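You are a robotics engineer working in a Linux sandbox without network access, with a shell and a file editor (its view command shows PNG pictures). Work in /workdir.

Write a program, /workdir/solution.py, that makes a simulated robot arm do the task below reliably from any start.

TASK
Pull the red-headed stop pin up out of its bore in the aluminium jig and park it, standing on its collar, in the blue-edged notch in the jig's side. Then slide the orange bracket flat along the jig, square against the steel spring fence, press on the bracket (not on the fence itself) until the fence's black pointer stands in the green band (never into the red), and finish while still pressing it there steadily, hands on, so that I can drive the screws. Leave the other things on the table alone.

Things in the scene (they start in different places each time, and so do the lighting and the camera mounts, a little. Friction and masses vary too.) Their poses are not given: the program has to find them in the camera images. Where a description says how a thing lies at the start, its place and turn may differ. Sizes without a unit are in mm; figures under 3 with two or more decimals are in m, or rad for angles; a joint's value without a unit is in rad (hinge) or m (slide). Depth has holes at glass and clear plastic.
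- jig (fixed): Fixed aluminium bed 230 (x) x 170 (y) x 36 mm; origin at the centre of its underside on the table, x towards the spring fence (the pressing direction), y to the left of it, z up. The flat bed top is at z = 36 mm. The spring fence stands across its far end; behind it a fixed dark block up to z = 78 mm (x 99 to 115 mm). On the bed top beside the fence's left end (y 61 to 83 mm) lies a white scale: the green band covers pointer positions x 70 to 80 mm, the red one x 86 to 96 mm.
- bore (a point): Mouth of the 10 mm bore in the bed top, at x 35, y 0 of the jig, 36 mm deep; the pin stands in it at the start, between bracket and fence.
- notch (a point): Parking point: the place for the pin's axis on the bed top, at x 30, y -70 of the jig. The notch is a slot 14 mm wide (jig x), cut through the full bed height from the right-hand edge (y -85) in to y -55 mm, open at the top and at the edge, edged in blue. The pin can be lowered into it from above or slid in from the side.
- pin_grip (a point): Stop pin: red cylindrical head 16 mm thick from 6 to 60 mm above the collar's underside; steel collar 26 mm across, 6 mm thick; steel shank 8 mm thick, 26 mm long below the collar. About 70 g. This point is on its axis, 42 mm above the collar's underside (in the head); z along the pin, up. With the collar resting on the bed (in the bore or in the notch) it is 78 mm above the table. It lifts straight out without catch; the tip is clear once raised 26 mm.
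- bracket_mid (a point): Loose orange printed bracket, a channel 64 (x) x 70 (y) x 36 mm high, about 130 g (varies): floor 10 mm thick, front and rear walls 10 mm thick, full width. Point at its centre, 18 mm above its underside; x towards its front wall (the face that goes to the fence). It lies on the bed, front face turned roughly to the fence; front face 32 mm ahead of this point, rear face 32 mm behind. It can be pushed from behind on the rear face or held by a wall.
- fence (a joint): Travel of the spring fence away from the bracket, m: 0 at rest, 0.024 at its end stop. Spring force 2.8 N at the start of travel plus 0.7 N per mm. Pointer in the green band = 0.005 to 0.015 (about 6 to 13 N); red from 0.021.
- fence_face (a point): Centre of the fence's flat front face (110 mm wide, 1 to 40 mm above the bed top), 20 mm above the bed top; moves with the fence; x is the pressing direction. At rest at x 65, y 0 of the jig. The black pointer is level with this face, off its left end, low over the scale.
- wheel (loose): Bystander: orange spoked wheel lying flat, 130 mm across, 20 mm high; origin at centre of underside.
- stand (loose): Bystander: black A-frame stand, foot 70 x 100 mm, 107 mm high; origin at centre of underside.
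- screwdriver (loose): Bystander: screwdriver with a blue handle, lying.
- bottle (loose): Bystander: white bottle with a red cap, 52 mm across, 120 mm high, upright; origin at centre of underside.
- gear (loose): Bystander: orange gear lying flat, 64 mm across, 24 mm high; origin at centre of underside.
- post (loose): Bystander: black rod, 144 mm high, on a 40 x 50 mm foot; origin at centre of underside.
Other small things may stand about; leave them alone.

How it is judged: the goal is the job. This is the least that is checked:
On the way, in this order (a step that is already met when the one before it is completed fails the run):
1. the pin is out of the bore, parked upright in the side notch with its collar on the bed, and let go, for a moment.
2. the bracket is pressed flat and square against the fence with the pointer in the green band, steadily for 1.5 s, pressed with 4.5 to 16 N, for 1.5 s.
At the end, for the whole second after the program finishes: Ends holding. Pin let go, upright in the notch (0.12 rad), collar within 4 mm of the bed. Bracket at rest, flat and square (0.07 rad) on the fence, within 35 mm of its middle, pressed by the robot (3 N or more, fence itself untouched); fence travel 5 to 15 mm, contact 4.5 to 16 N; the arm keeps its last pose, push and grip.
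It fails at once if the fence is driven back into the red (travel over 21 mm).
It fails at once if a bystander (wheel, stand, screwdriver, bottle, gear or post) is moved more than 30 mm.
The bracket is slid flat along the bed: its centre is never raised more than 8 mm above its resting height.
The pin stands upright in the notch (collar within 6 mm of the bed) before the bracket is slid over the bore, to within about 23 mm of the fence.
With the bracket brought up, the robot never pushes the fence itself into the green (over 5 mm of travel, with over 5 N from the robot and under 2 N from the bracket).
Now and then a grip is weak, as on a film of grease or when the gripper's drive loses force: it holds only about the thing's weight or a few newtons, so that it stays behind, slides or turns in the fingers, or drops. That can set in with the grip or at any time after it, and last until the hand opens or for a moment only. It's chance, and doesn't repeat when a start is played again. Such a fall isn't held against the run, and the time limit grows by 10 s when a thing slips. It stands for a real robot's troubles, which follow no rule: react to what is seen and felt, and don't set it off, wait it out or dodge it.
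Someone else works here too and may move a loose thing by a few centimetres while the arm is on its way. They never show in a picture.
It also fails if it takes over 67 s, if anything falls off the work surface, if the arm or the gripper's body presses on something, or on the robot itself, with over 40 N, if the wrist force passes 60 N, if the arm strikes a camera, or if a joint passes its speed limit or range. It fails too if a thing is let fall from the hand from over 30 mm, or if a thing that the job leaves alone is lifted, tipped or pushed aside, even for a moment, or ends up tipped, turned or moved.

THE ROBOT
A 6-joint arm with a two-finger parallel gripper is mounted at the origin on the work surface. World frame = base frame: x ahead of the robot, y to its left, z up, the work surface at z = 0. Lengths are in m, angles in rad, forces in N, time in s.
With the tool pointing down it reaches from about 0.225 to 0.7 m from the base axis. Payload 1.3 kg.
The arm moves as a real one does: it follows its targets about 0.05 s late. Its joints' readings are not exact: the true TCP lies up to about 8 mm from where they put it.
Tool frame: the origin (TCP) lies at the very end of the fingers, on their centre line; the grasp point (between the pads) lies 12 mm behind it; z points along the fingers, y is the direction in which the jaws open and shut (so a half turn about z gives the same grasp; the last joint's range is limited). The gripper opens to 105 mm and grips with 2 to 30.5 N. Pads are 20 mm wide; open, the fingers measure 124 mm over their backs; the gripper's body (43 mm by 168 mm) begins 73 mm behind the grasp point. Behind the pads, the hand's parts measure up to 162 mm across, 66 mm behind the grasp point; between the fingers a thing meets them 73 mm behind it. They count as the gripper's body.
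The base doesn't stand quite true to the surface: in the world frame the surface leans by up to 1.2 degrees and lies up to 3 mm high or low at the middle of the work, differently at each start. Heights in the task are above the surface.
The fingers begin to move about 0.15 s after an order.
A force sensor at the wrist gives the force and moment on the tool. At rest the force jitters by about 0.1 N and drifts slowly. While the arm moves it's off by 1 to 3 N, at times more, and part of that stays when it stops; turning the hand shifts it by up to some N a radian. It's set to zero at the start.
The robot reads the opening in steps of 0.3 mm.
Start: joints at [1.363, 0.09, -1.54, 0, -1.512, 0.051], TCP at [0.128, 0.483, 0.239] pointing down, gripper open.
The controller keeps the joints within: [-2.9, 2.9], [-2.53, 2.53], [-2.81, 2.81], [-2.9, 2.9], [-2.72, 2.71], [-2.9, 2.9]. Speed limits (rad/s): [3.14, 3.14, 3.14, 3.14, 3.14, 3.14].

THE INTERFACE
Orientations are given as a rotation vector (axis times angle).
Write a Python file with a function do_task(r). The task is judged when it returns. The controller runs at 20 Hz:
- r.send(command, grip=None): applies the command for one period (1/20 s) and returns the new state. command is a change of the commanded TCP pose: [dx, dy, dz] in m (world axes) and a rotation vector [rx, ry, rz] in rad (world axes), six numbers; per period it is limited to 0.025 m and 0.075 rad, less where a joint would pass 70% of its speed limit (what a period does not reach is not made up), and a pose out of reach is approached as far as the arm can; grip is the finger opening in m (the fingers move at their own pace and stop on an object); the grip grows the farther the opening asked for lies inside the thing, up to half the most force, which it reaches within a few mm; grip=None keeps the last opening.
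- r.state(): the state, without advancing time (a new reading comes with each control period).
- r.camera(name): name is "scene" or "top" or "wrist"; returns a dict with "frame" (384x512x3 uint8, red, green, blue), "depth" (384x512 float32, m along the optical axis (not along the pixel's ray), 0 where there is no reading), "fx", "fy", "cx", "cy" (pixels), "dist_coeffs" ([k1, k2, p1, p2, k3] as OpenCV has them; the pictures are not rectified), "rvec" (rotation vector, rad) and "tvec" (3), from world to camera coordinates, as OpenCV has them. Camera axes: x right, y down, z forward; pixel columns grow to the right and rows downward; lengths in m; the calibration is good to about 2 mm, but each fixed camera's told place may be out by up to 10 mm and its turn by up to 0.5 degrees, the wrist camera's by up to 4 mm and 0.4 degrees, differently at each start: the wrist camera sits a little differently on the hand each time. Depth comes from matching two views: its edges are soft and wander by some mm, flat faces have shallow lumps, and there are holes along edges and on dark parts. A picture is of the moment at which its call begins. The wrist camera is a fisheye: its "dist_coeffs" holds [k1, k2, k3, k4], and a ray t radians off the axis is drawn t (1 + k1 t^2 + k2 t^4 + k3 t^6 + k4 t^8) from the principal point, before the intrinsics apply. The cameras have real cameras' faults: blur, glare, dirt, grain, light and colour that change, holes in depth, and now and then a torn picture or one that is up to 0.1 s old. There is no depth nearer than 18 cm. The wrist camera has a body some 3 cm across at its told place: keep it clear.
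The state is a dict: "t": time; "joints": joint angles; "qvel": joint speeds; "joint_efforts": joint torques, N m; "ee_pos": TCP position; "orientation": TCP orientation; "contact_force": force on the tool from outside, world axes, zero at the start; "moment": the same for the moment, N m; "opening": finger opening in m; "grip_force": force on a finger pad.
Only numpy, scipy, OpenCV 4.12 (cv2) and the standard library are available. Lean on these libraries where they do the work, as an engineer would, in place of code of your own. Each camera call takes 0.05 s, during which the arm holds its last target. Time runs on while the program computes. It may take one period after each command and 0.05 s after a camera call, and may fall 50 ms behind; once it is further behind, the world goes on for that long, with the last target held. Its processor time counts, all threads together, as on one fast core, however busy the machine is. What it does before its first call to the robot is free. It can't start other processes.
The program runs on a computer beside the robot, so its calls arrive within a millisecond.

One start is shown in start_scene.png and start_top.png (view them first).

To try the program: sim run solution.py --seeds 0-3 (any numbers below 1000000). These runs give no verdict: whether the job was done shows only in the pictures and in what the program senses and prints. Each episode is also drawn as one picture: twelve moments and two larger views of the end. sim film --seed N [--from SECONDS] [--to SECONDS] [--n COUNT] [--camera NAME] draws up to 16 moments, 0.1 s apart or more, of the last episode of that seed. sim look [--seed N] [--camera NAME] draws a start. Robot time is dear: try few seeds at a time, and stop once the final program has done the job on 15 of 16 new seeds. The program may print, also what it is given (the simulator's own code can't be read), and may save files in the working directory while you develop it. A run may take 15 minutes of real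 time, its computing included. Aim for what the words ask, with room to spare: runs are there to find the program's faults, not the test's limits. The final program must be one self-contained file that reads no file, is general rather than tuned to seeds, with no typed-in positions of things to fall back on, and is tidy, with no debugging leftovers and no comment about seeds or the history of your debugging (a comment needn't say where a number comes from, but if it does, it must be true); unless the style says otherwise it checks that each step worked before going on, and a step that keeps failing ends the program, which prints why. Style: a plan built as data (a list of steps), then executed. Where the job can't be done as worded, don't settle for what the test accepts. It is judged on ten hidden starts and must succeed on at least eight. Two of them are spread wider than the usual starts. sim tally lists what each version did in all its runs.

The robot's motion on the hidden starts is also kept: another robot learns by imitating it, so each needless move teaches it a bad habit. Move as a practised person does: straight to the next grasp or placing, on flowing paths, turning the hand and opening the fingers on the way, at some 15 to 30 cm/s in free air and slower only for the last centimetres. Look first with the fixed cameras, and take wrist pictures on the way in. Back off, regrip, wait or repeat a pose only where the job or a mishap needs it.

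View /workdir/start_scene.png

View /workdir/start_top.png

```bash
cd /workdir; ls -la; sim --help; sim run --help; sim look --help; sim film --help; python -V; nproc
```

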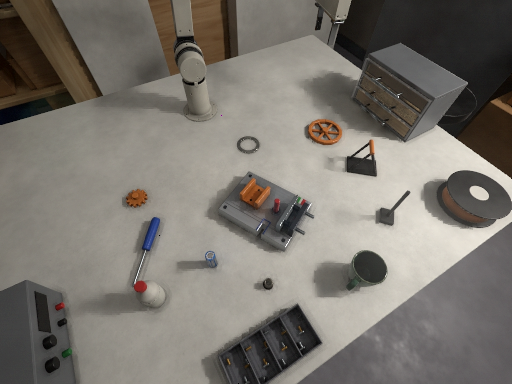

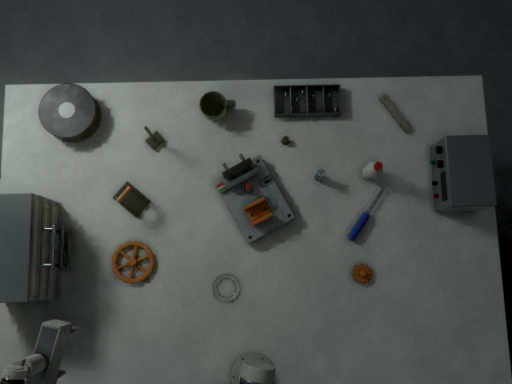

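```text
total 524
drwxr-xr-x  3 agent agent   4096 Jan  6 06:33 .
drwxr-xr-x 23 root  root    4096 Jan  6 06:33 ..
drwxr-xr-x  2 agent agent   4096 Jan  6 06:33 pics
-rw-r--r--  1 agent agent 269340 Jan  1  1970 start_scene.png
-rw-r--r--  1 agent agent 249944 Jan  1  1970 start_top.png
usage: sim [-h] {run,look,film,tally} ...

positional arguments:
  {run,look,film,tally}

options:
  -h, --help            show this help message and exit
usage: sim run [-h] [--seeds SEEDS] [--film] program

positional arguments:
  program

options:
  -h, --help     show this help message and exit
  --seeds SEEDS
  --film
usage: sim look [-h] [--seed SEED] [--camera CAMERA]

options:
  -h, --help       show this help message and exit
  --seed SEED
  --camera CAMERA
usage: sim film [-h] [--seed SEED] [--from START] [--to STOP] [--n N]
                [--camera CAMERA]

options:
  -h, --help       show this help message and exit
  --seed SEED
  --from START
  --to STOP
  --n N
  --camera CAMERA
Python 3.13.15
4
```

```bash
cd /workdir; mkdir -p dev data; cat > dev/grab.py <<'E'
import numpy as np, pickle, time
def do_task(r):
    s=r.state(); print(s)
    d={n:r.camera(n) for n in ("scene","top","wrist")}
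    d['s']=s
    for n in ("scene","top","wrist"):
        print(n,{k:v for k,v in d[n].items() if k not in('frame','depth')})
    pickle.dump(d,open('/workdir/data/g_%d.pkl'%int(time.time()*1000),'wb'))
E
sim run dev/grab.py --seeds 0-1; ls data pics; sim look --seed 1 --camera wrist; sim tally
```

```text
seed 0: ran (1.45 s)
  peaks (forces smoothed over 0.04 s; joint_speed as a share of its limit): {'wrist_N': 0.03, 'joint_speed': 0.0}
  printed:
    {'t': 0.0, 'joints': array([ 1.36249810e+00,  9.09482351e-02, -1.54186830e+00,  1.19875155e-04,
           -1.51149063e+00,  5.04913138e-02]), 'qvel': array([ 0.00068893, -0.00075366, -0.00054216, -0.00039825, -0.00232399,
            0.00022533]), 'joint_efforts': array([-8.62109751e-03, -9.37191144e+00,  8.20704669e+00, -3.48110330e-01,
           -3.36292314e-02,  3.56048502e-03]), 'ee_pos': array([0.12777978, 0.48270825, 0.23720521]), 'orientation': array([ 2.48819331,  1.91519965, -0.00336355]), 'contact_force': array([0., 0., 0.]), 'moment': array([-5.75076233e-05, -8.09150632e-04,  4.89463632e-04]), 'grip_force': 0.0, 'opening': 0.10518600000000002}
    scene {'fx': 263.6088888888889, 'fy': 263.6088888888889, 'cx': 255.5, 'cy': 191.5, 'dist_coeffs': array([-0.0091,  0.0116,  0.    ,  0.    ,  0.    ]), 'rvec': array([ 2.28715725,  1.1947329 , -0.35497604]), 'tvec': array([-0.27789403, -0.31292147,  1.09432433])}
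    top {'fx': 486.82666666666665, 'fy': 486.82666666666665, 'cx': 260.5133333333333, 'cy': 204.3, 'dist_coeffs': array([-0.0007,  0.    ,  0.    ,  0.    ,  0.    ]), 'rvec': array([ 2.12505352, -2.14849872,  0.1546026 ]), 'tvec': array([-0.02652151,  0.53080964,  1.49039169])}
    wrist {'fx': 239.0176, 'fy': 239.1232, 'cx': 252.15279999999998, 'cy': 199.7272, 'dist_coeffs': array([-0.0191 , -0.01028,  0.00815, -0.00302]), 'rvec': array([-2.83389623,  0.36846046,  0.05344652]), 'tvec': array([-0.02308386,  0.44240327,  0.52845053])}
seed 1: ran (1.45 s)
  peaks (forces smoothed over 0.04 s; joint_speed as a share of its limit): {'wrist_N': 0.01, 'joint_speed': 0.0}
  printed:
    {'t': 0.0, 'joints': array([ 1.36251311e+00,  9.09418956e-02, -1.54187881e+00,  1.21920458e-04,
           -1.51149581e+00,  5.05022363e-02]), 'qvel': array([-0.0002289 ,  0.00036938, -0.00085279,  0.00044826,  0.00294918,
            0.0010248 ]), 'joint_efforts': array([-1.51948136e-01, -1.17601862e+01,  8.23886281e+00, -3.64866012e-01,
           -1.78798134e-03,  8.26995210e-03]), 'ee_pos': array([0.12777096, 0.48270554, 0.23720338]), 'orientation': array([ 2.48818589,  1.9152018 , -0.00337677]), 'contact_force': array([0., 0., 0.]), 'moment': array([0.00937852, 0.00625198, 0.00353393]), 'grip_force': 0.0, 'opening': 0.10518600000000002}
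    scene {'fx': 263.6088888888889, 'fy': 263.6088888888889, 'cx': 255.5, 'cy': 191.5, 'dist_coeffs': array([-0.0091,  0.0116,  0.    ,  0.    ,  0.    ]), 'rvec': array([ 2.27337879,  1.11654563, -0.38006176]), 'tvec': array([-0.30688034, -0.28967446,  1.07760045])}
    top {'fx': 486.82666666666665, 'fy': 486.82666666666665, 'cx': 260.5133333333333, 'cy': 204.3, 'dist_coeffs': array([-0.0007,  0.    ,  0.    ,  0.    ,  0.    ]), 'rvec': array([ 2.12217102, -2.16583413,  0.15033165]), 'tvec': array([9.81090672e-04, 5.22299628e-01, 1.51336286e+00])}
    wrist {'fx': 239.0176, 'fy': 239.1232, 'cx': 252.15279999999998, 'cy': 199.7272, 'dist_coeffs': array([-0.0191 , -0.01028,  0.00815, -0.00302]), 'rvec': array([-2.83389783,  0.36844421,  0.05345334]), 'tvec': array([-0.02308302,  0.4423986 ,  0.52845259])}
2 run
data:
g_1799217220570.pkl
g_1799217220681.pkl

pics:
picture: /workdir/pics/look_1.png
version 1, dev/grab.py: 2 runs, on seeds 0-1; peak wrist force 0 N, highest fall 0 mm, largest shift of a thing to be left alone 0 mm
The program as it stands hasn't run.
```

```bash
cd /workdir; sim run dev/grab.py --seeds 2-9 | grep -E '^seed'; cat > dev/v.py <<'E'
import pickle,glob,cv2,numpy as np
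from scipy.spatial.transform import Rotation as R
fs=sorted(glob.glob('data/g_*.pkl'))
ims=[];ims2=[]
for f in fs:
    d=pickle.load(open(f,'rb'))
    ims.append(d['top']['frame'][:,:,::-1]); ims2.append(d['scene']['frame'][:,:,::-1])
cv2.imwrite('pics/tops.png',np.vstack([np.hstack(ims[i:i+3]) for i in (1,4,7)]))
cv2.imwrite('pics/scenes.png',np.vstack([np.hstack(ims2[i:i+3]) for i in (1,4,7)]))
d=pickle.load(open(fs[0],'rb'))
for n in('scene','top','wrist'):
    c=d[n];Rc=R.from_rotvec(c['rvec']).as_matrix();p=-Rc.T@c['tvec'];print(n,p)
Rt=R.from_rotvec(d['s']['orientation']).as_matrix()
print(Rt); print(Rt.T@(p-d['s']['ee_pos'])); print(Rt.T@Rc.T)
E
python dev/v.py
```

View /workdir/pics/tops.png

View /workdir/pics/look_1.png

```text
seed 2: ran (1.45 s)
seed 3: ran (1.45 s)
seed 4: ran (1.45 s)
seed 5: ran (1.45 s)
seed 6: ran (1.45 s)
seed 7: ran (1.45 s)
seed 8: ran (1.45 s)
seed 9: ran (1.45 s)
scene [ 0.88791324 -0.29466186  0.68124448]
top [ 0.29844715 -0.01469398  1.57282497]
wrist [0.16908225 0.54842833 0.38229445]
[[ 2.55912848e-01  9.66699617e-01 -6.82317107e-04]
 [ 9.66696012e-01 -2.55913757e-01 -2.63982445e-03]
 [-2.72653161e-03  1.59717658e-05 -9.99996283e-01]]
[ 0.07371046  0.02311856 -0.14529222]
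[[ 1.73502136e-04 -9.60205478e-01 -2.79294486e-01]
 [ 9.99999933e-01  2.56669837e-04 -2.61206943e-04]
 [ 3.22498808e-04 -2.79294422e-01  9.60205458e-01]]
```

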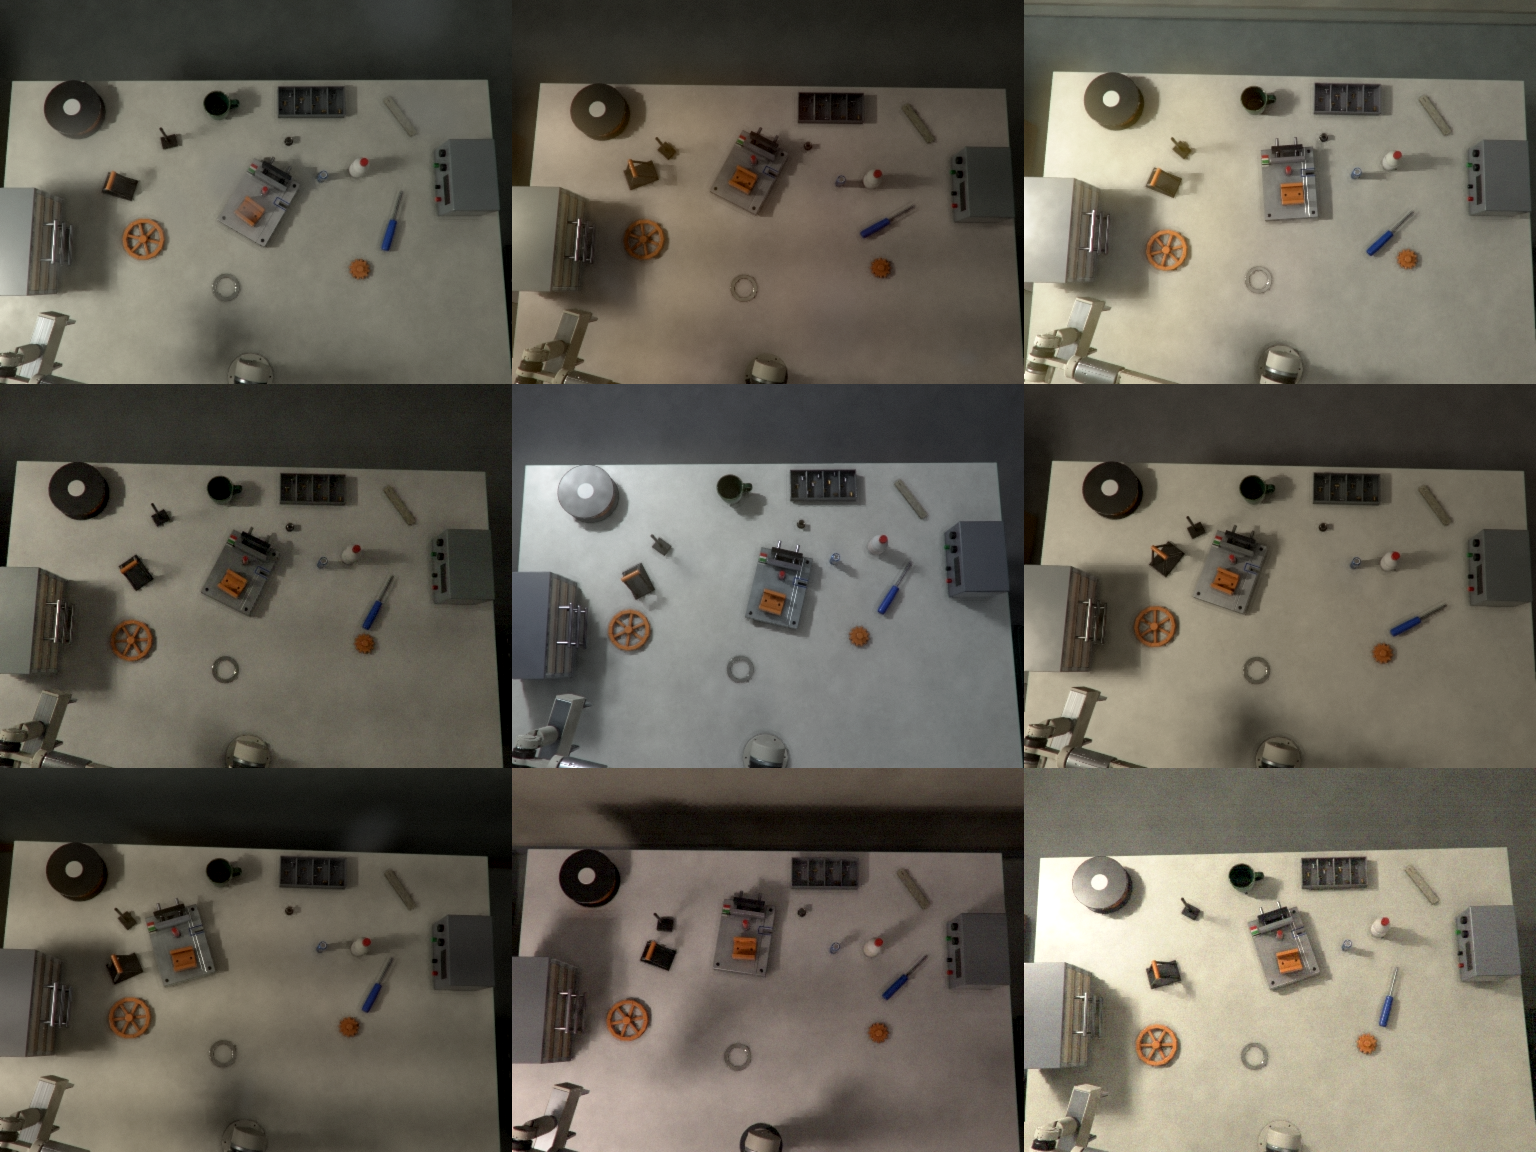

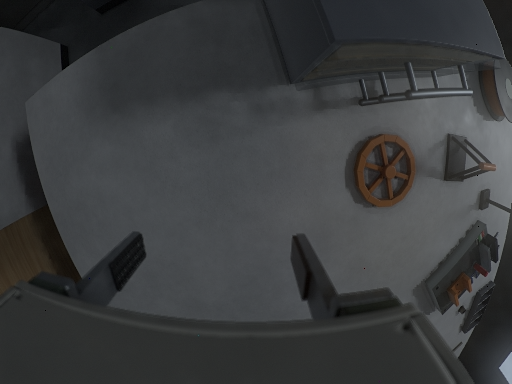

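```bash
cd /workdir; cat > dev/v2.py <<'E'
import pickle,glob,cv2,numpy as np
from scipy.spatial.transform import Rotation as R
fs=sorted(glob.glob('data/g_*.pkl'))
def cloud(c):
    u,v=np.meshgrid(np.arange(512.),np.arange(384.))
    K=np.array([[c['fx'],0,c['cx']],[0,c['fy'],c['cy']],[0,0,1]])
    n=cv2.undistortPoints(np.stack([u,v],-1).reshape(-1,1,2),K,c['dist_coeffs']).reshape(384,512,2)
    P=np.dstack([n,np.ones((384,512))])*c['depth'][...,None]
    Rc=R.from_rotvec(c['rvec']).as_matrix()
    return (P-c['tvec'])@Rc
rows=[]
for f in fs[:3]:
    d=pickle.load(open(f,'rb'));row=[]
    for n,(x0,y0) in (('top',(180,120)),('scene',(190,140))):
        c=d[n];P=cloud(c)
        h=cv2.applyColorMap(np.clip((P[...,2]+.02)/.12*255,0,255).astype(np.uint8),cv2.COLORMAP_TURBO);h[c['depth']==0]=0
        for im in (c['frame'][...,::-1],h):
            row.append(cv2.resize(im[y0:y0+135,x0:x0+135],None,fx=3,fy=3,interpolation=cv2.INTER_CUBIC))
    rows.append(np.hstack(row))
cv2.imwrite('pics/h.png',np.vstack(rows))
E
python dev/v2.py
```

View /workdir/pics/h.png

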